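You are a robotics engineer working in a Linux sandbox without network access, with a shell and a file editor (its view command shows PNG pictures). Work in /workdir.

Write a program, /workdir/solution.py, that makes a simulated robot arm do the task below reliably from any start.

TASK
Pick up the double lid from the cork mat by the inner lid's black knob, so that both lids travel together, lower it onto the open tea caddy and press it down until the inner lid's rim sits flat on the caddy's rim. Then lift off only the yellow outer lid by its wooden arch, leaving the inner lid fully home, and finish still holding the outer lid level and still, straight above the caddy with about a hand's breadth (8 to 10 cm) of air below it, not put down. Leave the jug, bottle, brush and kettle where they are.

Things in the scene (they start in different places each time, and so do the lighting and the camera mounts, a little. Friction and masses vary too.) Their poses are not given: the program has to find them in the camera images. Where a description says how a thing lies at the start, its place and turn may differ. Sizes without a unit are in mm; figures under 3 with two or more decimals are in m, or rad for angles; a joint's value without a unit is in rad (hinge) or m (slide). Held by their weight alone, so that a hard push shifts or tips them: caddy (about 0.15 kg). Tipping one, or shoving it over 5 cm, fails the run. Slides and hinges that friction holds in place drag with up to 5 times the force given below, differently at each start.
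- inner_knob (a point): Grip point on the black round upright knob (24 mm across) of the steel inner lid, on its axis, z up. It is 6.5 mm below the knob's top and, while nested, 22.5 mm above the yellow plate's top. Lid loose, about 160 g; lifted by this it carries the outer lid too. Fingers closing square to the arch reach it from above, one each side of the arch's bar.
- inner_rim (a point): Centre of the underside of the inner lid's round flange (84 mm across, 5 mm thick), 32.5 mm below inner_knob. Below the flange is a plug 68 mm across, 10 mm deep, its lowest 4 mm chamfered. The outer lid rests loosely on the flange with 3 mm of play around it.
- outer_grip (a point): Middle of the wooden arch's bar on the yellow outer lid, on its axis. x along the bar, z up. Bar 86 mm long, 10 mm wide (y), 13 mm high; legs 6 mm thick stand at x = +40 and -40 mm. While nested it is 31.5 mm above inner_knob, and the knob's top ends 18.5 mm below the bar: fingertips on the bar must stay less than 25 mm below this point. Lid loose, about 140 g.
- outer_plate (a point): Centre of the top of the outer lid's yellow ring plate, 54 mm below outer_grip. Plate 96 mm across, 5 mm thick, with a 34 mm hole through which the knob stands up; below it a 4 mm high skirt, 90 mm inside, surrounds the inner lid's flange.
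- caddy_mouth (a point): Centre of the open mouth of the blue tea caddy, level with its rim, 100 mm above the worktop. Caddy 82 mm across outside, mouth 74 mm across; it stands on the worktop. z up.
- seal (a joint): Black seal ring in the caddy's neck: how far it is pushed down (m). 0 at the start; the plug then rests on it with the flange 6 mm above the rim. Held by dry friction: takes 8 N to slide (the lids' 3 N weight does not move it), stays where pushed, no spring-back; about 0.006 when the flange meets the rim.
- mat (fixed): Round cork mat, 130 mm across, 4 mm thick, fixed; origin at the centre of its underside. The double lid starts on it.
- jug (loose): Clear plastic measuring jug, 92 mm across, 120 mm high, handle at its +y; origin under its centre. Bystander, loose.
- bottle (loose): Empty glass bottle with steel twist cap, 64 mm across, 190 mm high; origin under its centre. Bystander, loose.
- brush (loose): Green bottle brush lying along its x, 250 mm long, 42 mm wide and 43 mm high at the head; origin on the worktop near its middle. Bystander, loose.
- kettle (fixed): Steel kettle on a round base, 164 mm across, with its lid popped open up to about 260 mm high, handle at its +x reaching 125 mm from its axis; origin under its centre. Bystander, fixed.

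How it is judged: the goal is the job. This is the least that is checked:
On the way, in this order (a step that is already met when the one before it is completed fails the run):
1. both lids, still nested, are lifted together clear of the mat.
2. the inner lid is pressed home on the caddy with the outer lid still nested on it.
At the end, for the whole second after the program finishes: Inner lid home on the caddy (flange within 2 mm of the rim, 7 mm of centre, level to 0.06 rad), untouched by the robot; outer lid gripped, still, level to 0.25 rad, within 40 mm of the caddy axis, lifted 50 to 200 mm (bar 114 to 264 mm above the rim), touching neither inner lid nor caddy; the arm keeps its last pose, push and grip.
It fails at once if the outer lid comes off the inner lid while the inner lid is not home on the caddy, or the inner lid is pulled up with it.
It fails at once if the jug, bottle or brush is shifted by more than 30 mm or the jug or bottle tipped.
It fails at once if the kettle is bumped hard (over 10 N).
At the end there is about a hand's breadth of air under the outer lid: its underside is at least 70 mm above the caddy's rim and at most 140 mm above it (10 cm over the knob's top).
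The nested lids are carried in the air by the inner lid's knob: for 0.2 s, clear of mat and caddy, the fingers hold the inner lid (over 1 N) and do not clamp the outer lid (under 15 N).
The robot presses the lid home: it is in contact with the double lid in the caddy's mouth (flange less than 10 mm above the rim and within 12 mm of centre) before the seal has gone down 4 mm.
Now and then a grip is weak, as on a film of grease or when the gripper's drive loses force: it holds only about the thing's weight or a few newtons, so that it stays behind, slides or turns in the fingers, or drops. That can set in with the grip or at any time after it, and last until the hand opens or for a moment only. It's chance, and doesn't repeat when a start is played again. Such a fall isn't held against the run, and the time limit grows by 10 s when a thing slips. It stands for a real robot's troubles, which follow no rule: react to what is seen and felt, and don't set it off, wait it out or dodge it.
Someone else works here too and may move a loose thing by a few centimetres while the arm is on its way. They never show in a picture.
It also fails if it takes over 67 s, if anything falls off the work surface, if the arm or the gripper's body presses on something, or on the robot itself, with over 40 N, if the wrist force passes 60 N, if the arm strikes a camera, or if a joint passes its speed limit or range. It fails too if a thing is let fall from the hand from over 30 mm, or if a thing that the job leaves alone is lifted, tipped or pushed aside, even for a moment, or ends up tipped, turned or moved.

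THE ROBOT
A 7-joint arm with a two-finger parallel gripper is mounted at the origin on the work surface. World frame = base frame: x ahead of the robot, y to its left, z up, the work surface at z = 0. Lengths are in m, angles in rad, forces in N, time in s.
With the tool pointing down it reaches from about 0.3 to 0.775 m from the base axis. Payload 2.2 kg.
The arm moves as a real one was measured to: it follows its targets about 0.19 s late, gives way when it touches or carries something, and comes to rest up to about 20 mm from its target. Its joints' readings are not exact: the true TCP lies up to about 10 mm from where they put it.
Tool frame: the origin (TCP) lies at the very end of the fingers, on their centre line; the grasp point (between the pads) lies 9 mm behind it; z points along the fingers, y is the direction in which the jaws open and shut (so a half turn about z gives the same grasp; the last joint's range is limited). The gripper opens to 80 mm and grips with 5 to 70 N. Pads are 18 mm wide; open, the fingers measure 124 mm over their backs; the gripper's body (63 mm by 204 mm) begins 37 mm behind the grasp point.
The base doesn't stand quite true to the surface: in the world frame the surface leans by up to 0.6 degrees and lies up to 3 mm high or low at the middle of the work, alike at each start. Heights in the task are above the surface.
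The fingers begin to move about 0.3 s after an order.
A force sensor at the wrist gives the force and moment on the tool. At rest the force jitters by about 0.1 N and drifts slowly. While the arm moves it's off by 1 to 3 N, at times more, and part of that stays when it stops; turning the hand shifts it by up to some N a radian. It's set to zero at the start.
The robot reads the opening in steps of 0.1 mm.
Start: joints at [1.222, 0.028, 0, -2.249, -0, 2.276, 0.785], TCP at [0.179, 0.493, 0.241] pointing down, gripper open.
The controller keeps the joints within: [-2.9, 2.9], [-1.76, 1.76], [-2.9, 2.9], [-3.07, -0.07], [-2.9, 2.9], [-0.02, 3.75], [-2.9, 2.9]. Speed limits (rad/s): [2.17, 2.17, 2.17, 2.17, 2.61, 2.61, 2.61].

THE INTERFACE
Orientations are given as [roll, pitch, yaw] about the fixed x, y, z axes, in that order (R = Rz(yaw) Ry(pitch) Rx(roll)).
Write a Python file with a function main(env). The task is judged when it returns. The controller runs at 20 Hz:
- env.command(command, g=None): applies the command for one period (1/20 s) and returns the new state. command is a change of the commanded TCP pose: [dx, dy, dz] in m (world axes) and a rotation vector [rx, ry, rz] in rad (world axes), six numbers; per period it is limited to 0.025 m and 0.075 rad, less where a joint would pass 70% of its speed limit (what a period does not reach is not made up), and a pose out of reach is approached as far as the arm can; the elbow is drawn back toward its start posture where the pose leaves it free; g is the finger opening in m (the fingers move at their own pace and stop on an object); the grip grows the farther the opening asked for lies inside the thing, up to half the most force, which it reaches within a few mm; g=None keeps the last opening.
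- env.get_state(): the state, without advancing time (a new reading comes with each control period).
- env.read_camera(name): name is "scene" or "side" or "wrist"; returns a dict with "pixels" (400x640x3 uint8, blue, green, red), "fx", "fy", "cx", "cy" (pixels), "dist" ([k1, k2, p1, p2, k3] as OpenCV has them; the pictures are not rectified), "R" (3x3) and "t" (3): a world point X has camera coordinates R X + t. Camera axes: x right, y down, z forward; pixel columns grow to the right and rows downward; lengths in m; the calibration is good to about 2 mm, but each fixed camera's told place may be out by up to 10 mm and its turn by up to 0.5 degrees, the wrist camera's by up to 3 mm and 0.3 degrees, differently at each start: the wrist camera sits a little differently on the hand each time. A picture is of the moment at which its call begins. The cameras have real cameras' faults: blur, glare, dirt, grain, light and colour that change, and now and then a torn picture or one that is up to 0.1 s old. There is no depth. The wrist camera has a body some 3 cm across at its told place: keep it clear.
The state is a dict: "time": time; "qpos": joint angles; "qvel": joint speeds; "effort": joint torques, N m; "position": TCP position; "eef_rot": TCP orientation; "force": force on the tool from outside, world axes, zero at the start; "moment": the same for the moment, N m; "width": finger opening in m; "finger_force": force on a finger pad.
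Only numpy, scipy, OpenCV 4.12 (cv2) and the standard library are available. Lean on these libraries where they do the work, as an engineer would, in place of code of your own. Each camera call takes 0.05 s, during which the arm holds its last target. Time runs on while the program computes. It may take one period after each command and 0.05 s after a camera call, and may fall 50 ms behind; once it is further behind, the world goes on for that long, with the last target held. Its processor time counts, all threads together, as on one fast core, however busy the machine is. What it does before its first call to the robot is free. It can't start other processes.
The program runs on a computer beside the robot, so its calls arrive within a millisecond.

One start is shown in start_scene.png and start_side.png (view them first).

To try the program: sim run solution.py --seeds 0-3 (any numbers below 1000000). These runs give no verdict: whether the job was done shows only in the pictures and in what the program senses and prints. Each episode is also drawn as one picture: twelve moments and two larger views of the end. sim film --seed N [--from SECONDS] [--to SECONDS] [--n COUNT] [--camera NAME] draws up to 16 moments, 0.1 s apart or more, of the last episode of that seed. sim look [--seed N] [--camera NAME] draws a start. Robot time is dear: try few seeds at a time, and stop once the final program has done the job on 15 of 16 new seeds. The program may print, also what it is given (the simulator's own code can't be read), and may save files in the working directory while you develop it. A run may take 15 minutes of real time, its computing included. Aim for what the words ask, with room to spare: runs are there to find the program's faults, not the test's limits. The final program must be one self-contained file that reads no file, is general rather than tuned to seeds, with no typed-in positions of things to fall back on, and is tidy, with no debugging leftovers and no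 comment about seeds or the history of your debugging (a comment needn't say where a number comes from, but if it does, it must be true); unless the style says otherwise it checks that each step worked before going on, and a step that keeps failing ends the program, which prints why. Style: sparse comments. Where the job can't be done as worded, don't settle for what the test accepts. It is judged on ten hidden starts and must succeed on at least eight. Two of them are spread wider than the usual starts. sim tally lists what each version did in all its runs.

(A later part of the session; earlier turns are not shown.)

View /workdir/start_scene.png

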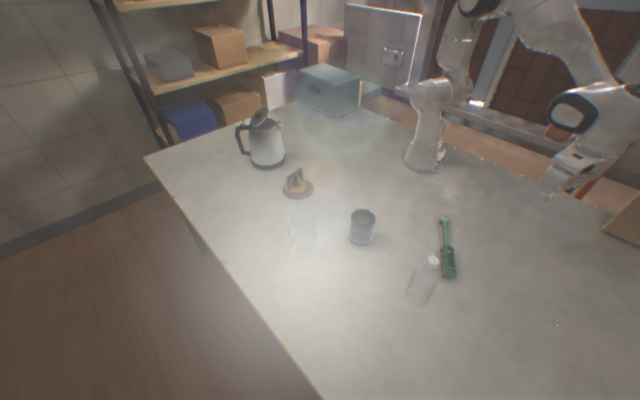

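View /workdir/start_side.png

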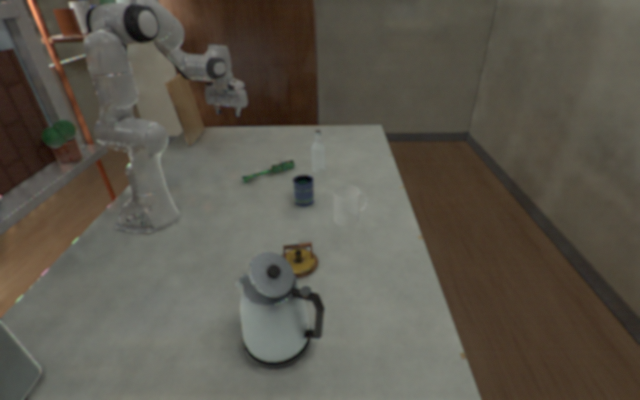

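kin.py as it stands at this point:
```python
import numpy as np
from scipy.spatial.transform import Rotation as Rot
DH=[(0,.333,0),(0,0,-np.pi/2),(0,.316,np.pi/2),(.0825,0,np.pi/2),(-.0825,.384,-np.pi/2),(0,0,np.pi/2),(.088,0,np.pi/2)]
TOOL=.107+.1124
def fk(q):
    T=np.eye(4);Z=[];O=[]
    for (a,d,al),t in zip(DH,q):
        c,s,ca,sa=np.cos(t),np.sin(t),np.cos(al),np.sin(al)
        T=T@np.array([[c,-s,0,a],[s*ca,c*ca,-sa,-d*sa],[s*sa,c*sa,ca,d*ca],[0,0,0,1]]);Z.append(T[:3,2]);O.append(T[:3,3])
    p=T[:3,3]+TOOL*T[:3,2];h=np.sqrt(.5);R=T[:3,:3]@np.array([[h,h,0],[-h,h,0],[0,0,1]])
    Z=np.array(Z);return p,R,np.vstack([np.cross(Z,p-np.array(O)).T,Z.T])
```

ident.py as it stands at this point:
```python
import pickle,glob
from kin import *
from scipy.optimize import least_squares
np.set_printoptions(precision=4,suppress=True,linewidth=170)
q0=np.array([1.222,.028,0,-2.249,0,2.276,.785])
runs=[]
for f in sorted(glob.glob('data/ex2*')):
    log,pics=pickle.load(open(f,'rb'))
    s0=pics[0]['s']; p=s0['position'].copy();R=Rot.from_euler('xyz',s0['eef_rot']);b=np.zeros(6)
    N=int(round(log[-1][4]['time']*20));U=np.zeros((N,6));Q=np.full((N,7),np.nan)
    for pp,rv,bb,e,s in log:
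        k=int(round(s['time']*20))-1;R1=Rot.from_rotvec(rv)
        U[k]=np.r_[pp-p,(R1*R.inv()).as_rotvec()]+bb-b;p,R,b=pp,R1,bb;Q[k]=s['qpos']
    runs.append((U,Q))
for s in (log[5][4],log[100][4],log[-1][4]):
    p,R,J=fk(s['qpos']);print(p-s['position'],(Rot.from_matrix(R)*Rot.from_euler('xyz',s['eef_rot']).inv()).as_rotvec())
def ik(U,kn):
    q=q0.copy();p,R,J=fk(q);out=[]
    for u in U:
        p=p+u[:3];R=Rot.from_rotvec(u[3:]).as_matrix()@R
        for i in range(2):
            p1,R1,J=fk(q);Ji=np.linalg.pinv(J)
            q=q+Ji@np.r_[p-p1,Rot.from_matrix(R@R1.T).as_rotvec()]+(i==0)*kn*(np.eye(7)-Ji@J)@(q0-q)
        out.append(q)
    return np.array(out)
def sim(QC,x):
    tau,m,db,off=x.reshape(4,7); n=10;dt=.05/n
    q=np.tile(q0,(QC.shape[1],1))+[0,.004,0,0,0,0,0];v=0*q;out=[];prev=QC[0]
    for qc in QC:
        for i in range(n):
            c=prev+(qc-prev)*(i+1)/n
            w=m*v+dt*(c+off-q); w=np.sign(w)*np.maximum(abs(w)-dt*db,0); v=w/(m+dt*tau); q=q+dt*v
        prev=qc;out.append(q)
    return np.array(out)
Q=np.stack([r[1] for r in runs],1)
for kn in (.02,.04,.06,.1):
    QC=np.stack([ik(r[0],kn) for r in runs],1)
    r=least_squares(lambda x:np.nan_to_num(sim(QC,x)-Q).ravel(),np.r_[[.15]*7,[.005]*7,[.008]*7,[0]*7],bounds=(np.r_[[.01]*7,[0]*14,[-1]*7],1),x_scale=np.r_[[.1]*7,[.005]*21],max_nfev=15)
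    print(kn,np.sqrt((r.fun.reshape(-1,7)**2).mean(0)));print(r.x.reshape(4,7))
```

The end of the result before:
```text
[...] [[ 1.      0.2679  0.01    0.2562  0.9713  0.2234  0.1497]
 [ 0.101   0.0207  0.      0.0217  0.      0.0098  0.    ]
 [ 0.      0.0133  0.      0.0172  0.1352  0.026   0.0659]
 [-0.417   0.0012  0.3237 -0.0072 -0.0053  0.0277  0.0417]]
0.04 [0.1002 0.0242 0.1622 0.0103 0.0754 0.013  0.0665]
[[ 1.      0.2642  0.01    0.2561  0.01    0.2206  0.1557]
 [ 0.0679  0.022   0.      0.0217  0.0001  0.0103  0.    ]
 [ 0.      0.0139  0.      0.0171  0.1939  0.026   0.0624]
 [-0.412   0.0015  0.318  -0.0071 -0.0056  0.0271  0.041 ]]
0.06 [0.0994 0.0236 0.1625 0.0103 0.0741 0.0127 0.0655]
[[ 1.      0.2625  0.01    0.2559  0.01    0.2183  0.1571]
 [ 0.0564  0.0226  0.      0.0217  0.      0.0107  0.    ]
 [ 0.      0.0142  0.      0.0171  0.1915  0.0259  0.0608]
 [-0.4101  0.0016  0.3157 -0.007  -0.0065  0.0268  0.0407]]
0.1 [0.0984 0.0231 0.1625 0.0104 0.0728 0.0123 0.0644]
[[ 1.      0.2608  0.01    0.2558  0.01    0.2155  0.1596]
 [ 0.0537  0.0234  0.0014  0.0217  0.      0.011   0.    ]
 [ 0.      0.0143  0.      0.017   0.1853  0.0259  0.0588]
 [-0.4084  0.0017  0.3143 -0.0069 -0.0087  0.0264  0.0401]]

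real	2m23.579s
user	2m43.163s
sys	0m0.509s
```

```bash
cd /workdir; cat > id2.py <<'E'
src=open('ident.py').read().split("Q=np.stack")[0].replace("(q0-q)","(W*(q0-q))")
exec(src)
U,Q=runs[1]
print(Q[::8])
for W in ([0,0,1,0,0,0,0],[0,1,1,1,1,1,0],[0,1,1,1,1,1,1]):
  W=np.array(W)
  for kn in (.02,.05,.1,.2,.4):
    QC=ik(U,kn); print(W,kn,np.sqrt(np.nanmean((QC[:-4]-Q[4:])**2,0)))
E
OMP_NUM_THREADS=1 python3 id2.py
```

```text
[-0.     -0.     -0.0002] [0. 0. 0.]
[ 0.      0.     -0.0002] [-0. -0.  0.]
[ 0.      0.     -0.0002] [-0. -0.  0.]
[[    nan     nan     nan     nan     nan     nan     nan]
 [ 1.2219  0.0317 -0.0055 -2.2505  0.      2.2765  0.7854]
 [ 1.1531 -0.0897 -0.0736 -2.348  -0.0386  2.2765  0.8207]
 [ 0.9495 -0.3564 -0.1746 -2.5047 -0.1506  2.2765  0.8856]
 [ 0.6851 -0.5008 -0.281  -2.5261 -0.2269  2.2765  0.8983]
 [ 0.4949 -0.4557 -0.3608 -2.3921 -0.2315  2.2894  0.9037]
 [ 0.3993 -0.3197 -0.3783 -2.241  -0.1806  2.3023  0.9073]
 [ 0.3693 -0.2706 -0.3384 -2.2054 -0.1357  2.3023  0.9072]
 [ 0.3359 -0.2697 -0.2778 -2.2302 -0.124   2.3023  0.9078]
 [ 0.3308 -0.2697 -0.1452 -2.3769 -0.1062  2.3023  1.0218]
 [ 0.381  -0.2502 -0.0227 -2.5213 -0.0437  2.3298  1.1646]
 [ 0.4312 -0.1783  0.0251 -2.5586  0.0027  2.3734  1.2347]
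 [ 0.4324 -0.1708  0.0246 -2.5585  0.0099  2.3892  1.2373]
 [ 0.4324 -0.1712  0.0175 -2.5514  0.0099  2.3893  1.2373]
 [ 0.4334 -0.1715  0.0173 -2.5753  0.0099  2.4033  1.2373]
 [ 0.4506 -0.1566  0.0207 -2.6674  0.0099  2.5075  1.2446]
 [ 0.4612 -0.141   0.0288 -2.6832  0.0099  2.5455  1.2706]
 [ 0.4622 -0.1394  0.0289 -2.6828  0.0099  2.5464  1.2718]
 [ 0.4373 -0.1394 -0.0295 -2.6819 -0.0138  2.5464  1.2253]
 [ 0.2428 -0.135  -0.2489 -2.6655 -0.0491  2.5465  0.8458]
 [ 0.0325  0.0334 -0.399  -2.448   0.0294  2.5147  0.4082]
 [-0.1192  0.2459 -0.3906 -2.1946  0.1109  2.4328  0.2078]
 [-0.1667  0.2761 -0.3234 -2.1566  0.1251  2.4035  0.2017]
 [-0.2089  0.2427 -0.2895 -2.1771  0.1257  2.4035  0.2017]
 [-0.2423  0.2433 -0.2473 -2.197   0.1257  2.422   0.2017]
 [-0.2743  0.354  -0.1973 -2.1756  0.1257  2.5105  0.2032]
 [-0.2959  0.4109 -0.1758 -2.1175  0.1257  2.5258  0.2339]]
[0 0 1 0 0 0 0] 0.02 [0.1056 0.0269 0.1032 0.0251 0.0476 0.0187 0.0454]
[0 0 1 0 0 0 0] 0.05 [0.0286 0.0251 0.0284 0.0245 0.0135 0.0167 0.0253]
[0 0 1 0 0 0 0] 0.1 [0.1024 0.0261 0.1008 0.0242 0.0408 0.0161 0.0322]
[0 0 1 0 0 0 0] 0.2 [0.1627 0.0271 0.159  0.0241 0.0627 0.0159 0.0433]
[0 0 1 0 0 0 0] 0.4 [0.1972 0.0275 0.1925 0.024  0.0751 0.016  0.0501]
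[0 1 1 1 1 1 0] 0.02 [0.0662 0.026  0.0644 0.0249 0.0325 0.018  0.0358]
[0 1 1 1 1 1 0] 0.05 [0.057  0.0258 0.0566 0.0244 0.0243 0.0165 0.0243]
[0 1 1 1 1 1 0] 0.1 [0.1317 0.027  0.1283 0.0241 0.0534 0.0162 0.0374]
[0 1 1 1 1 1 0] 0.2 [0.1833 0.0276 0.1782 0.0241 0.0726 0.0161 0.0485]
[0 1 1 1 1 1 0] 0.4 [0.2102 0.0276 0.2049 0.0241 0.0826 0.0162 0.0545]
[0 1 1 1 1 1 1] 0.02 [0.0347 0.0253 0.0337 0.0247 0.0169 0.0172 0.0293]
[0 1 1 1 1 1 1] 0.05 [0.1082 0.0261 0.1092 0.0242 0.044  0.0162 0.034 ]
[0 1 1 1 1 1 1] 0.1 [0.1795 0.0273 0.1776 0.0241 0.0743 0.016  0.0509]
[0 1 1 1 1 1 1] 0.2 [0.227  0.0277 0.2234 0.0241 0.0931 0.016  0.0623]
[0 1 1 1 1 1 1] 0.4 [0.2517 0.0276 0.2478 0.0241 0.1026 0.0162 0.0681]
```

```bash
cd /workdir; cat > id3.py <<'E'
src=open('ident.py').read().split("Q=np.stack")[0].replace("(q0-q)","(W*(q0-q))")
exec(src)
import sys
Q=np.stack([r[1] for r in runs],1)
best=[]
for W in ([0,0,1,0,0,0,0],[0,0,1,0,1,0,0],[0,1,1,1,1,1,0],[0,1,1,1,0,0,0],[0,1,1,1,1,1,1],[.1,1,1,1,1,1,0]):
  W=np.array(W)
  for kn in (.02,.025,.03,.04,.05,.06):
    QC=np.stack([ik(r[0],kn) for r in runs],1); e=np.sqrt(np.nanmean((QC[:-4]-Q[4:])**2,(0,1)));best.append((e[2],W,kn,QC))
best.sort(key=lambda b:b[0])
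for b in best[:6]:print(b[:3])
for b in best[:2]:
    QC=b[3]
    r=least_squares(lambda x:np.nan_to_num(sim(QC,x)-Q).ravel(),np.r_[[.2]*7,[.01]*7,[.012]*7,[0]*7],bounds=(np.r_[[.01]*7,[0]*14,[-1]*7],1),x_scale=np.r_[[.1]*7,[.005]*21],max_nfev=12)
    print(b[1:3],np.sqrt((r.fun.reshape(-1,7)**2).mean(0)));print(r.x.reshape(4,7))
E
OMP_NUM_THREADS=1 python3 id3.py
```

```text
[-0.     -0.     -0.0002] [0. 0. 0.]
[ 0.      0.     -0.0002] [-0. -0.  0.]
[ 0.      0.     -0.0002] [-0. -0.  0.]
(np.float64(0.015749355093727036), array([0, 1, 1, 1, 1, 1, 0]), 0.03)
(np.float64(0.016385071437290608), array([0, 1, 1, 1, 0, 0, 0]), 0.04)
(np.float64(0.019118226177919886), array([0, 0, 1, 0, 0, 0, 0]), 0.04)
(np.float64(0.024053400754481667), array([0, 0, 1, 0, 1, 0, 0]), 0.04)
(np.float64(0.02426623872005182), array([0, 0, 1, 0, 1, 0, 0]), 0.03)
(np.float64(0.02635759479344165), array([0, 1, 1, 1, 1, 1, 1]), 0.03)
(array([0, 1, 1, 1, 1, 1, 0]), 0.03) [0.0087 0.0066 0.0103 0.0101 0.0065 0.0064 0.0084]
[[ 0.186   0.2285  0.1218  0.2569  0.1759  0.2177  0.1784]
 [ 0.0245  0.0298  0.0142  0.0226  0.0024  0.0157  0.01  ]
 [ 0.0106  0.0201  0.0042  0.0155  0.0179  0.0221  0.0318]
 [-0.0134  0.0121  0.0093 -0.0047  0.0001  0.0167 -0.0002]]
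(array([0, 1, 1, 1, 0, 0, 0]), 0.04) [0.0121 0.0064 0.0123 0.0101 0.0048 0.0064 0.0076]
[[ 0.1426  0.2277  0.1273  0.257   0.1699  0.2189  0.1768]
 [ 0.0195  0.0298  0.0175  0.0227  0.0037  0.0157  0.0121]
 [ 0.0148  0.0203  0.0137  0.0155  0.0189  0.0219  0.0324]
 [ 0.0066  0.0124 -0.0036 -0.0047  0.003   0.0166 -0.0025]]
```

```bash
cd /workdir; cat > plot.py <<'E'
import numpy as np,cv2
def plot(rows,t=None,W=1500,H=200,fn='m.png'):
    out=[];cols=[(0,0,0),(0,0,220),(0,150,0),(220,0,0),(200,0,200),(0,160,200),(130,130,0)]
    for name,ys in rows:
        im=np.full((H,W,3),255,'u1');a=np.concatenate(ys);lo,hi=np.nanmin(a),np.nanmax(a)+1e-9
        tt=np.arange(len(ys[0]))*.05 if t is None else np.array(t);X=lambda v:(v-tt[0])/(tt[-1]-tt[0])*(W-1);Y=lambda v:H-5-(v-lo)/(hi-lo)*(H-10)
        for k in range(int(tt[0])+1,int(tt[-1])+1): cv2.line(im,(int(X(k)),0),(int(X(k)),H),(225,)*3);cv2.putText(im,str(k),(int(X(k)),H-2),0,.35,(0,0,0))
        cv2.line(im,(0,int(np.clip(Y(0),-9,999))),(W,int(np.clip(Y(0),-9,999))),(190,)*3)
        for y,c in zip(ys,cols):
            k=np.isfinite(y);cv2.polylines(im,[np.c_[X(tt[k]),Y(y[k])].astype('i4')],False,c,1,16)
        cv2.putText(im,f'{name} [{lo:.4g},{hi:.4g}]',(5,14),0,.5,(0,0,0));im[-1]=0;out.append(im)
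    cv2.imwrite(fn,np.vstack(out))
E
cat > id4.py <<'E'
src=open('ident.py').read().split("Q=np.stack")[0].replace("(q0-q)","(W*(q0-q))")
exec(src)
from plot import plot
W=np.array([0,1,1,1,1,1,0]);U,Q=runs[5];QC=ik(U,.03);V=np.gradient(Q,axis=0)*20
plot([(f'j{j+1}',[QC[:,j]-Q[:,j],V[:,j]*.19,QC[:,j]-Q[:,j]-V[:,j]*.19]) for j in range(7)],H=240)
E
OMP_NUM_THREADS=1 python3 id4.py
```

View /workdir/m.png

```text
[-0.     -0.     -0.0002] [0. 0. 0.]
[ 0.      0.     -0.0002] [-0. -0.  0.]
[ 0.      0.     -0.0002] [-0. -0.  0.]
```

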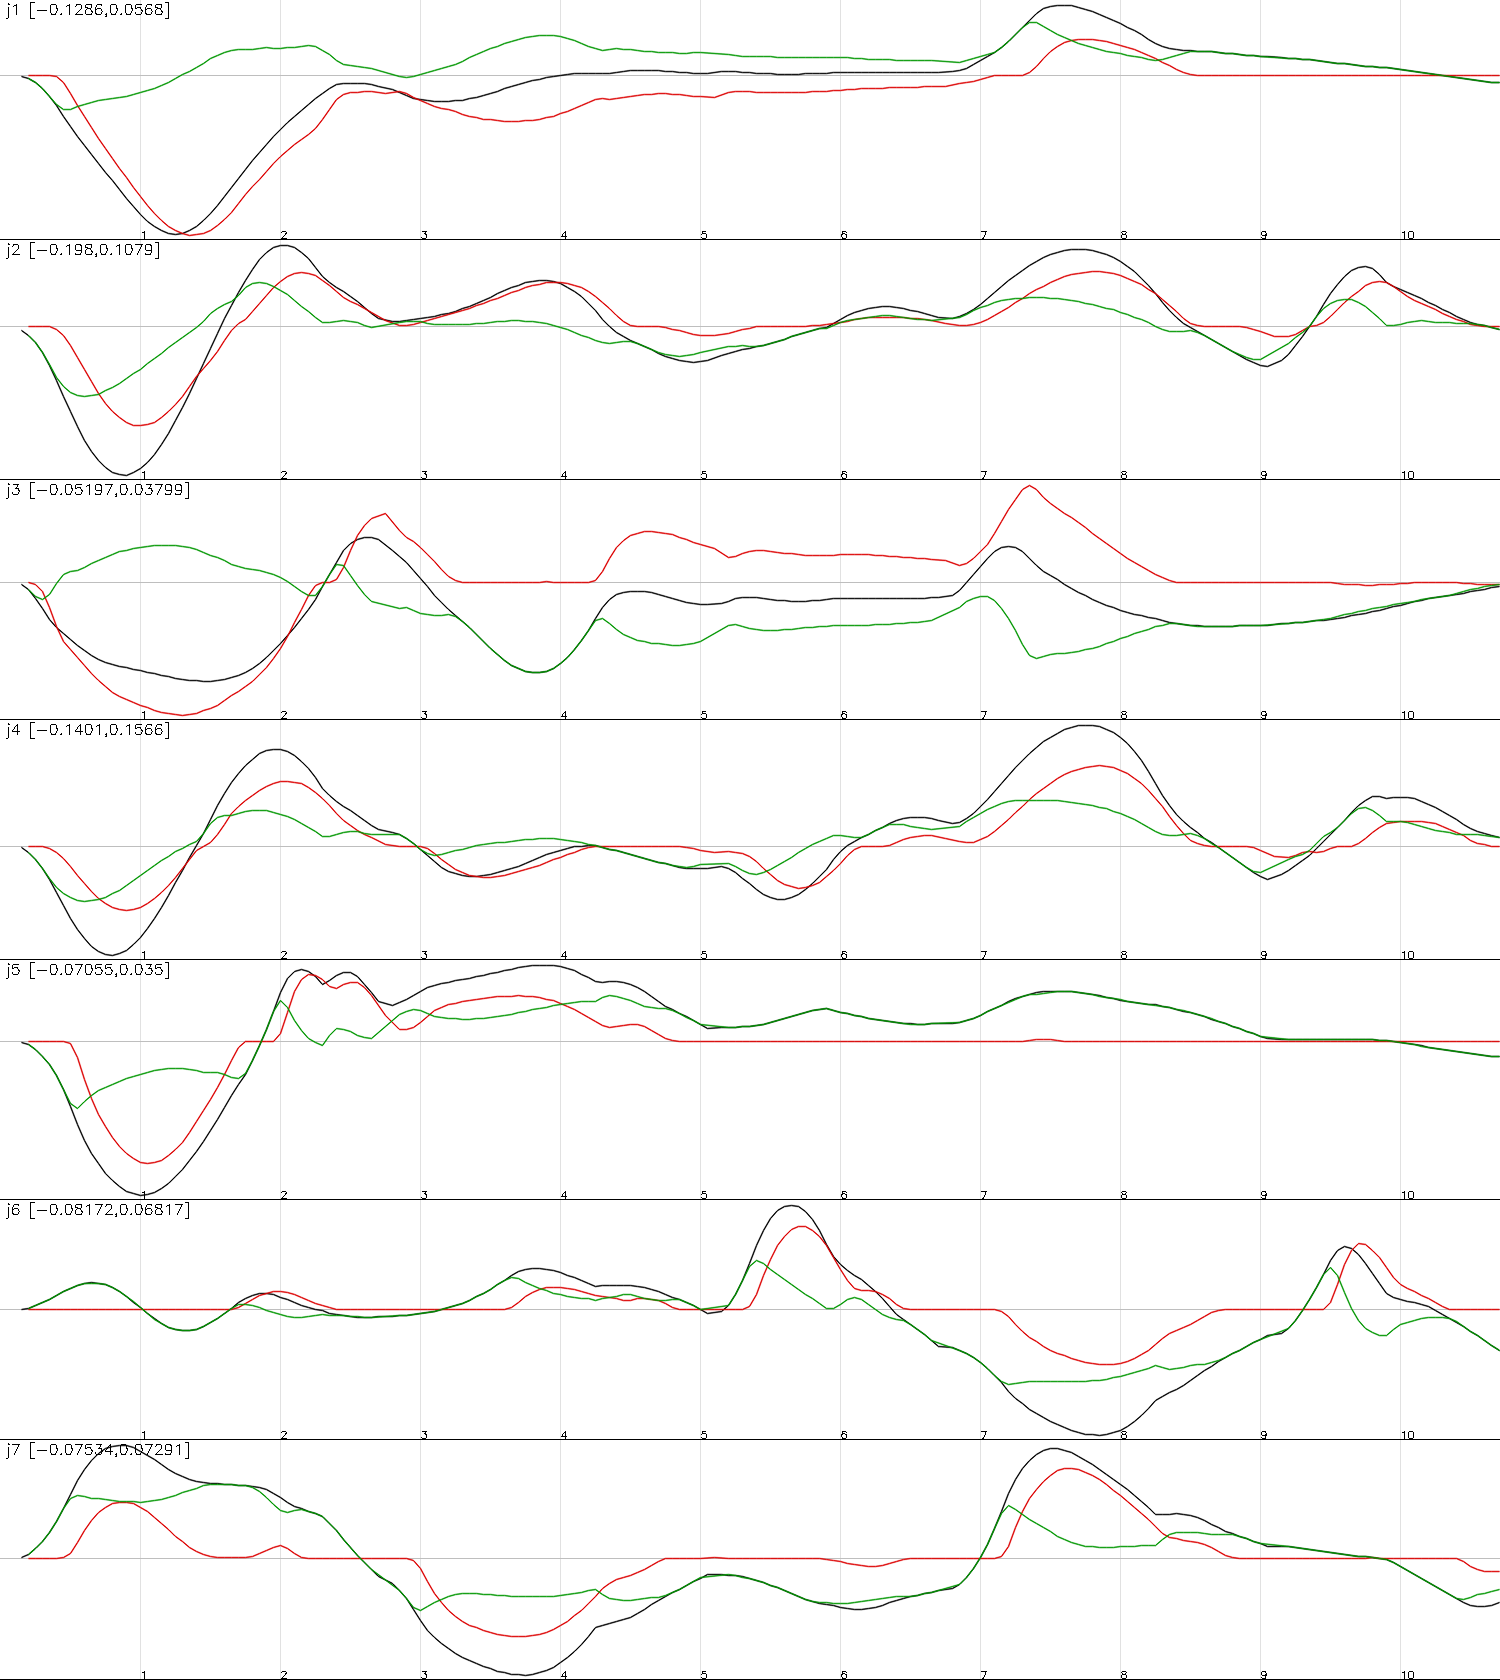

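```bash
cd /workdir; cat >> kin.py <<'E'
MS=[4.97,.647,3.229,3.588,1.226,1.667,.7355+.76]
COM=np.array([[.0039,.0021,-.0476],[-.0031,-.0287,.0035],[.0275,.0393,-.0665],[-.0532,.1044,.0275],[-.012,.041,-.0384],[.0601,-.0141,-.0105],[.002,0,.1]])
IN=np.array([[.7,.7,.009],[.008,.028,.026],[.037,.036,.011],[.026,.02,.028],[.036,.029,.009],[.002,.004,.005],[.016,.014,.007]])
def dyn(q):
    T=np.eye(4);Z=[];O=[];M=np.zeros((7,7));g=np.zeros(7)
    for i,((a,d,al),t) in enumerate(zip(DH,q)):
        c,s,ca,sa=np.cos(t),np.sin(t),np.cos(al),np.sin(al)
        T=T@np.array([[c,-s,0,a],[s*ca,c*ca,-sa,-d*sa],[s*sa,c*sa,ca,d*ca],[0,0,0,1]]);Z.append(T[:3,2]);O.append(T[:3,3])
        Jv=np.cross(Z,T[:3,:3]@COM[i]+T[:3,3]-np.array(O)).T;Jw=T[:3,:3].T@np.array(Z).T
        M[:i+1,:i+1]+=MS[i]*Jv.T@Jv+Jw.T@(IN[i][:,None]*Jw);g[:i+1]+=MS[i]*9.81*Jv[2]
    return M,g
E
cat > id5.py <<'E'
src=open('ident.py').read().split("Q=np.stack")[0].replace("(q0-q)","(W*(q0-q))").replace("runs.append((U,Q))","runs.append((U,Q,log))")
exec(src)
from plot import plot
W=np.array([0,1,1,1,1,1,0])
U,Q,log=runs[5];QC=ik(U,.03)
k=[int(round(l[4]['time']*20))-1 for l in log];t=[l[4]['time'] for l in log]
S=[l[4] for l in log];V=np.array([s['qvel'] for s in S]);A=np.gradient(V,t,axis=0)
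D=[dyn(s['qpos']) for s in S];T=np.array([s['effort']-d[1] for s,d in zip(S,D)]);MA=np.array([(d[0]+.1*np.eye(7))@a for d,a in zip(D,A)])
E=QC[k]-Q[k]
plot([(f'j{j+1}',[T[:,j],MA[:,j],V[:,j]*3,E[:,j]*30]) for j in range(7)],t,H=240)
E
OMP_NUM_THREADS=1 python3 id5.py
```

View /workdir/m.png

```text
[-0.     -0.     -0.0002] [0. 0. 0.]
[ 0.      0.     -0.0002] [-0. -0.  0.]
[ 0.      0.     -0.0002] [-0. -0.  0.]
```

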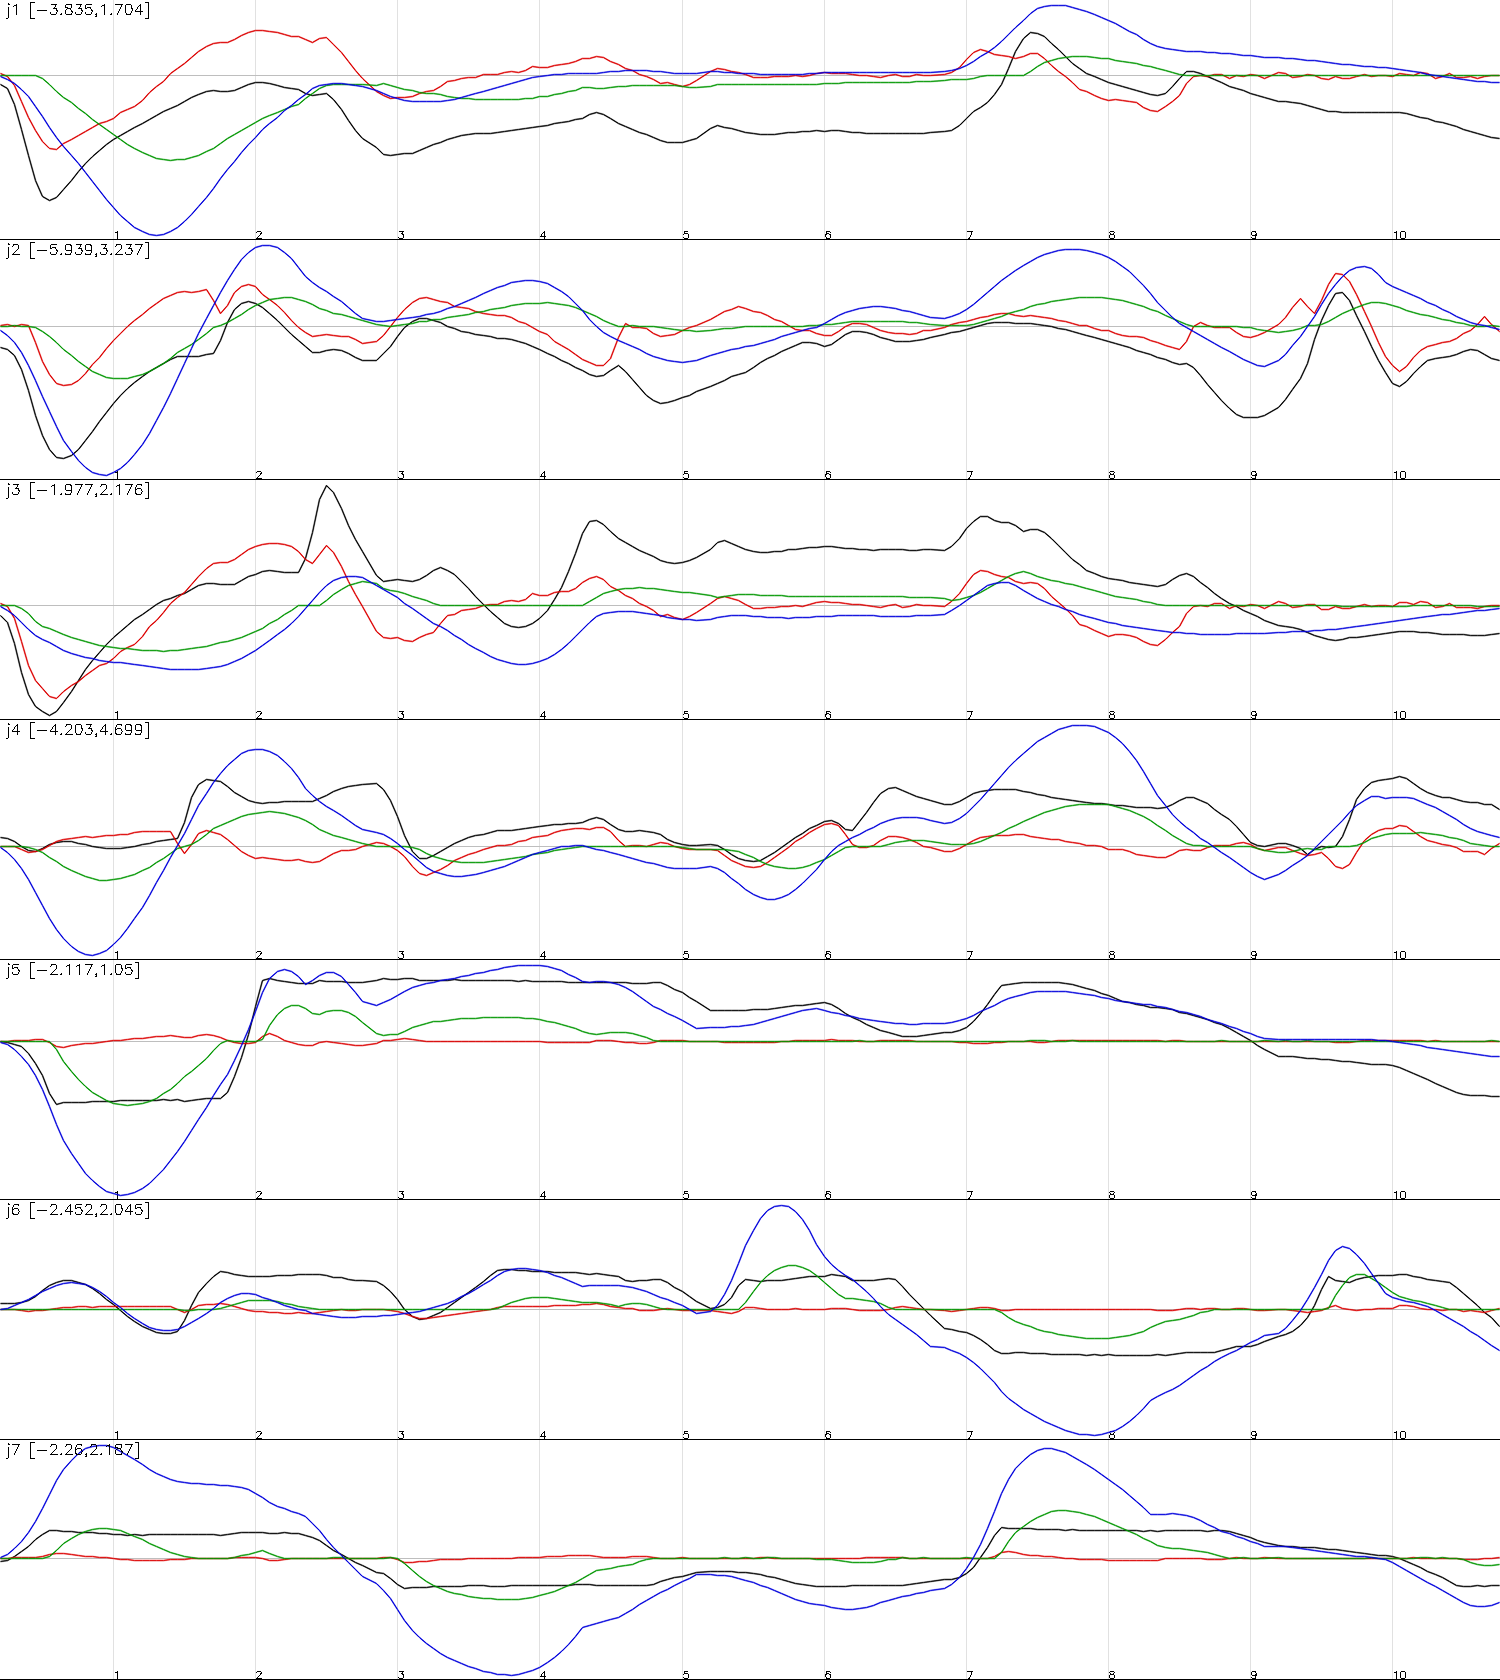

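```bash
cd /workdir; cat > id6.py <<'E'
src=open('ident.py').read().split("Q=np.stack")[0].replace("(q0-q)","(W*(q0-q))").replace("runs.append((U,Q))","runs.append((U,Q,log))")
exec(src)
from plot import plot
W=np.array([0,1,1,1,1,1,0])
data=[]
for U,Q,log in runs:
    QC=ik(U,.03);k=np.array([int(round(l[4]['time']*20))-1 for l in log]);t=[l[4]['time'] for l in log]
    S=[l[4] for l in log];V=np.array([s['qvel'] for s in S]);A=np.gradient(V,t,axis=0)
    D=[dyn(s['qpos']) for s in S];T=np.array([s['effort']-d[1] for s,d in zip(S,D)]);MA=np.array([(d[0]+.1*np.eye(7))@a for d,a in zip(D,A)])
    data.append((QC,k,Q[k],V,T,MA,np.array([fk(q)[2] for q in Q[k]]),np.array([d[1] for d in D])))
V,T,MA,G=[np.vstack([d[i] for d in data]) for i in (3,4,5,7)]
for j in range(7):
    m=abs(V[:,j])>.04; X=np.c_[np.sign(V[m,j]),V[m,j],np.ones(m.sum()),MA[m,j],G[m,j]];x=np.linalg.lstsq(X,T[m,j],rcond=None)[0];print(j,x,(X@x-T[m,j]).std())
for dl in (0,.5,1,1.5):
    X=[];Y=[]
    for QC,k,Q,V,T,MA,J,G in data:
        qc=np.array([np.interp(k-dl,np.arange(len(QC)),QC[:,j]) for j in range(7)]).T
        for e,v,tq,j,g in zip(qc-Q,V,T,J,G):
            n=np.linalg.svd(j)[2][-1]
            B=np.c_[np.diag(e),-np.diag(v),j[:3].T@j[:3]@e,j[3:].T@j[3:]@e,-j[:3].T@j[:3]@v,-j[3:].T@j[3:]@v,np.eye(7),np.diag(g)[:,[1,3]]]
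            u=np.array([40,30,50,25,35,25,10])*n;u/=np.linalg.norm(u);P=np.eye(7)-np.outer(u,u)
            X.append(P@B);Y.append(P@tq)
    X=np.vstack(X);Y=np.concatenate(Y);x=np.linalg.lstsq(X,Y,rcond=None)[0];print(dl,(X@x-Y).reshape(-1,7).std(0));print(x[:7],x[7:14],x[14:18],x[18:])
E
OMP_NUM_THREADS=1 python3 id6.py
```

```text
[-0.     -0.     -0.0002] [0. 0. 0.]
[ 0.      0.     -0.0002] [-0. -0.  0.]
[ 0.      0.     -0.0002] [-0. -0.  0.]
0 [ 0.9369 -1.0455 -0.5394  0.8706  0.    ] 0.14630492187517843
1 [ 1.2284 -0.4408 -1.5468  0.9706  0.0061] 0.1934650280587113
2 [ 0.7679 -1.2075  0.3006  0.8934  0.0135] 0.200346895700998
3 [ 0.9671 -0.0226 -0.5189  0.7069  0.0749] 0.22482346249453217
4 [ 0.821   0.0234 -0.0068  0.5867  0.0165] 0.03027970748664417
5 [ 0.7207  0.0877 -0.7301  1.0306  0.2621] 0.037310211250944046
6 [ 0.5225  0.0465 -0.0111  0.4325 -1.5121] 0.027708592573246666
0 [0.2675 0.3485 0.2087 0.3924 0.1869 0.1655 0.1363]
[36.1148 30.56   42.3131 13.0057 32.08   23.174  14.2204] [5.3415 6.1532 8.7101 2.258  6.0047 3.5679 2.3924] [161.0705   5.7978  25.2263   1.5936] [-0.1598 -0.6302 -0.1588  0.0433  0.096   0.1317  0.0122  0.005   0.0256]
0.5 [0.223  0.2695 0.1726 0.3203 0.1461 0.1327 0.0988]
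[45.8467 35.8742 54.5041 16.6935 33.637  25.9931 14.3519] [6.4037 7.0434 9.6903 3.3975 5.7051 3.8663 2.14  ] [198.2489   6.9867  26.5528   1.6061] [-0.1583 -0.5607 -0.1842 -0.1067  0.0842  0.1214 -0.002   0.002   0.0272]
1 [0.1733 0.1777 0.1324 0.2306 0.1145 0.1379 0.0628]
[62.3181 42.2988 73.5631 20.8989 34.3253 28.3602 13.4825] [ 8.1639  8.0154 10.724   4.6046  5.0974  3.919   1.7162] [243.8003   8.6577  27.1673   1.5754] [-0.2346 -0.4267 -0.1552 -0.2303  0.0614  0.0989 -0.0167  0.      0.0262]
1.5 [0.1729 0.16   0.1332 0.1781 0.1171 0.1748 0.0535]
[78.5414 48.3949 91.4076 24.0265 34.3617 29.8324 12.225 ] [ 9.1714  8.5322 10.421   5.2317  4.1832  3.5576  1.2458] [280.6124  10.0464  24.6449   1.4097] [-0.3521 -0.2506 -0.0979 -0.2924  0.0377  0.0767 -0.0276  0.0008  0.0237]
```

```bash
cd /workdir; cat > fake.py <<'E'
from kin import *
q0=np.array([1.222,.028,0,-2.249,0,2.276,.785]);W=np.array([0,1,1,1,1,1,0])
class Fake:
    def __init__(s,delay=6,ks=1,fs=1,q=q0):
        s.q=q.copy();s.v=np.zeros(7);s.qc=q.copy();s.p,s.R,_=fk(q);s.buf=[q.copy()]*delay;s.t=0;s.ks=ks;s.fs=fs;s.F=np.zeros(6);s.ext=None
    def get_state(s):
        p,R,J=fk(s.q);return dict(time=s.t,qpos=s.q.copy(),qvel=s.v+np.random.randn(7)*.001,position=p,eef_rot=Rot.from_matrix(R).as_euler('xyz'),force=s.F[:3].copy(),moment=np.zeros(3),width=.08,finger_force=0)
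    def command(s,u,g=None):
        u=np.array(u);s.p=s.p+u[:3];s.R=Rot.from_rotvec(u[3:]).as_matrix()@s.R
        for i in range(2):
            p1,R1,J=fk(s.qc);Ji=np.linalg.pinv(J)
            s.qc=s.qc+Ji@np.r_[s.p-p1,Rot.from_matrix(s.R@R1.T).as_rotvec()]+(i==0)*.03*(np.eye(7)-Ji@J)@(W*(q0-s.qc))
        M=dyn(s.q)[0]+.1*np.eye(7);p,_,J=fk(s.q);A=J[:3].T@J[:3];B=J[3:].T@J[3:];qs=s.q.copy()
        K=s.ks*(np.diag([70,46,80,23,34,29,13])+270*A+9.5*B);D=s.ks*(np.diag([8.7,8.3,10.5,5,4.6,3.7,1.5])+26*A+1.5*B);f=s.fs*np.array([.9,1.2,.8,1,.82,.72,.52]);dt=.01
        H=M+dt*D
        for i in range(5):
            s.buf.append(s.qc.copy());c=s.buf.pop(0)
            if s.ext: s.F=s.ext(p+J[:3]@(s.q-qs),J[:3]@s.v)
            b=M@s.v+dt*(K@(c-s.q)+J.T@s.F);v=s.v.copy()
            for it in range(6):
                for j in range(7):
                    w=b[j]-H[j]@v+H[j,j]*v[j];v[j]=np.sign(w)*max(abs(w)-dt*f[j],0)/H[j,j]
            s.v=v;s.q=s.q+dt*v
        s.t+=.05;return s.get_state()
E
cat > id7.py <<'E'
src=open('ident.py').read().split("def ik")[0]
exec(src)
from fake import *
from plot import plot
for dl in (2,4,6,8):
  for U,Q in runs[4:]:
    e=Fake(dl);P=np.array([e.command(u)['position'] for u in U]);X=np.array([fk(q)[0] for q in Q]);print(dl,np.nanmean(P-X,0)*1e3,np.nanstd(P-X,0)*1e3)
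C=fk(q0)[0]+np.cumsum(U[:,:3],0)
plot([('xyz'[i],[(X-C)[:,i],(P-C)[:,i]]) for i in range(3)],H=300)
E
OMP_NUM_THREADS=1 python3 id7.py
```

View /workdir/m.png

```text
[-0.     -0.     -0.0002] [0. 0. 0.]
[ 0.      0.     -0.0002] [-0. -0.  0.]
[ 0.      0.     -0.0002] [-0. -0.  0.]
2 [ 2.1787 -4.2093  5.0849] [ 4.9661 11.3554  5.4337]
2 [ 3.1499 -3.1592  5.0541] [5.2588 8.6847 4.9473]
4 [ 1.3808 -2.9698  5.3295] [3.5083 8.096  3.8961]
4 [ 2.2509 -2.2816  5.2996] [3.6248 6.2848 3.42  ]
6 [ 0.6056 -1.7514  5.5748] [2.1444 4.9207 2.4555]
6 [ 1.377  -1.4229  5.5445] [2.0899 3.945  1.9923]
8 [-0.1855 -0.5173  5.8224] [1.0618 1.8596 1.3734]
8 [ 0.486  -0.5507  5.7916] [0.9443 1.6407 1.0342]
```

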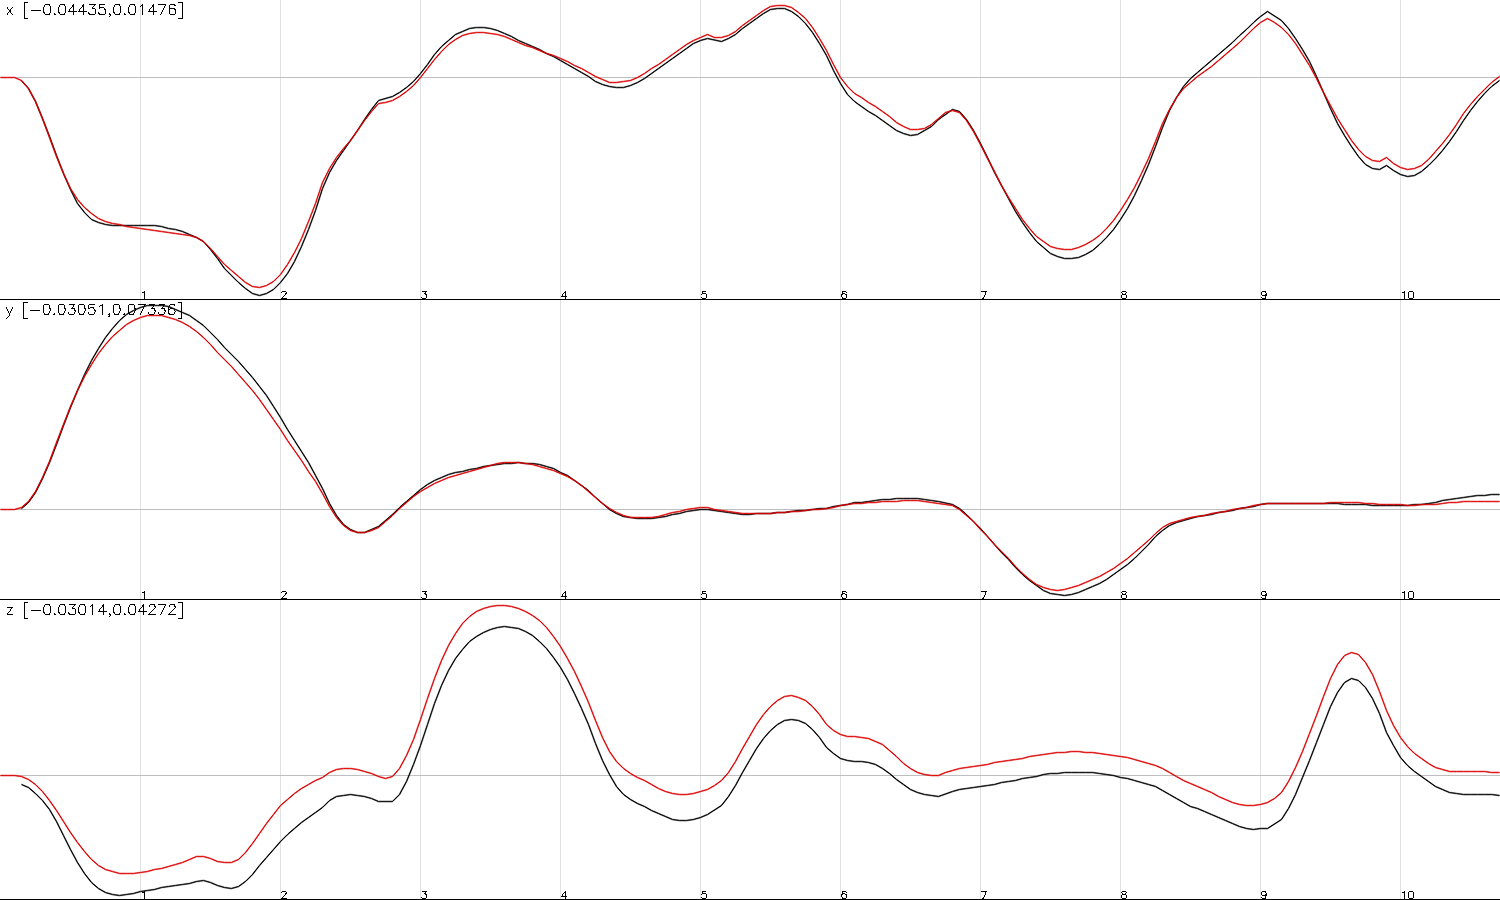

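```bash
cd /workdir; cat > tune.py <<'E'
from fake import *
import sys
from multiprocessing import Pool
np.set_printoptions(precision=2,suppress=True,linewidth=170)
KQ=np.diag([70,46,80,23,34,29,13]);KX=np.diag([270]*3+[9.5]*3);DQ=np.diag([8.7,8.3,10.5,5,4.6,3.7,1.5]);DX=np.diag([26]*3+[1.5]*3);FR=np.array([.9,1.2,.8,1,.82,.72,.52])
def ori(yaw,tilt=0): return Rot.from_euler('xyz',[np.pi,-tilt,yaw])
def diff(a,b): return np.r_[a[0]-b[0],(a[1]*b[1].inv()).as_rotvec()]
class Arm:
    def __init__(s,env,P):
        s.env=env;s.P=P;s.s=env.get_state();s.ref=s.pose();s.h=[(s.ref,np.zeros(6))]*3;s.b=np.array([0,0,.002,0,0,0]);s.off=np.zeros(6);s.log=[]
    def pose(s): return s.s['position'],Rot.from_euler('xyz',s.s['eef_rot'])
    def step(s,ref):
        kp,kd,ki,lam,v0,ff,ka=s.P
        J=fk(s.s['qpos'])[2];Ji=np.linalg.pinv(J);C=J@np.linalg.inv(KQ+J.T@KX@J)
        d=diff(ref,s.ref);v=d*20;a=(v-s.h[-1][1])*20;s.h=s.h[1:]+[(ref,v)]
        e=diff(s.h[0][0],s.pose());ev=s.h[1][1]-J@s.s['qvel']
        s.b=s.b+.05*ki*np.clip(e,-np.r_[[.003]*3,[.01]*3],np.r_[[.003]*3,[.01]*3])
        tau=(DQ+J.T@DX@J)@Ji@v+ff*FR*np.tanh(Ji@(v+lam*e)/v0)
        off=C@tau+kp*e+kd*ev+s.b+ka*a*[1,1,1,.2,.2,.2]
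        s.s=s.env.command(d+off-s.off);s.off=off;s.ref=ref;s.log.append(e)
    def go(s,p,R,T,w):
        p0,R0=s.ref;rv=(R*R0.inv()).as_rotvec();p=np.array(p)
        for u in np.linspace(0,1,int(T*20)+1)[1:]:
            u=u**3*(10-15*u+6*u*u);s.step((p0+(p-p0)*u,Rot.from_rotvec(rv*u)*R0))
        for k in range(w):s.step((p,R))
def run(P,cfg=(9,1,1)):
    a=Arm(Fake(*cfg),P);a.go([.55,.15,.3],ori(0),1.8,8);n=len(a.log)
    a.go([.6,.05,.14],ori(.6),1.3,12);a.go([.604,.045,.11],ori(.62),.6,10);a.go([.604,.045,.04],ori(.62),1.5,12);a.go([.604,.045,.17],ori(.62),1.2,2);a.go([.45,-.15,.17],ori(0),1.6,12);a.go([.5,-.15,.155],ori(0),1.,16)
    return np.array(a.log)[n:]
def cost(x):
    return np.mean([np.sqrt(((run(np.exp(x),c)*[1,1,1,.15,.15,.08])**2).sum(1).mean()) for c in((9,1,1),(11,1.15,.8),(8,.9,1.2))])*1e3
if __name__=='__main__':
    mu=np.log([.6,.05,1.5,4,.02,.8,.01]);sg=np.array([.6,.6,.6,.5,.6,.15,.5]);rs=np.random.RandomState(0)
    with Pool(4) as pool:
        for it in range(7):
            X=mu+sg*rs.randn(32,7);c=np.array(pool.map(cost,X));k=np.argsort(c)[:7];mu=X[k].mean(0);sg=.5*sg+.5*X[k].std(0);print(c[k],np.exp(mu).round(4).tolist(),flush=True)
    from plot import plot
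    L=[run(np.exp(mu),c)*1e3 for c in((9,1,1),(11,1.15,.8),(8,.9,1.2))];plot([(str(i),[l[:,i] for l in L]) for i in range(6)])
E
time OMP_NUM_THREADS=1 python3 tune.py
```

View /workdir/m.png

```text
[2.62 2.8  2.82 2.95 2.98 3.   3.12] [0.6441, 0.071, 1.4092, 4.1903, 0.0202, 0.805, 0.0102]
[2.55 2.67 2.68 2.75 2.75 2.75 2.75] [0.6544, 0.0734, 1.1237, 3.8496, 0.0187, 0.7499, 0.0136]
[2.43 2.43 2.44 2.53 2.55 2.55 2.56] [0.6976, 0.0645, 1.188, 3.3605, 0.0155, 0.8231, 0.0146]
[2.24 2.26 2.27 2.28 2.31 2.37 2.37] [0.7443, 0.0734, 1.1976, 2.82, 0.0135, 0.831, 0.0158]
[2.14 2.17 2.22 2.23 2.27 2.28 2.29] [0.763, 0.0866, 1.2849, 2.6944, 0.0151, 0.87, 0.0167]
[2.07 2.08 2.08 2.08 2.11 2.15 2.16] [0.8068, 0.096, 1.2143, 2.4067, 0.0146, 0.9472, 0.0169]
[2.04 2.06 2.07 2.07 2.08 2.1  2.1 ] [0.8387, 0.0922, 1.4101, 2.1, 0.0141, 0.985, 0.0162]

real	4m58.000s
user	18m50.060s
sys	0m0.447s
```

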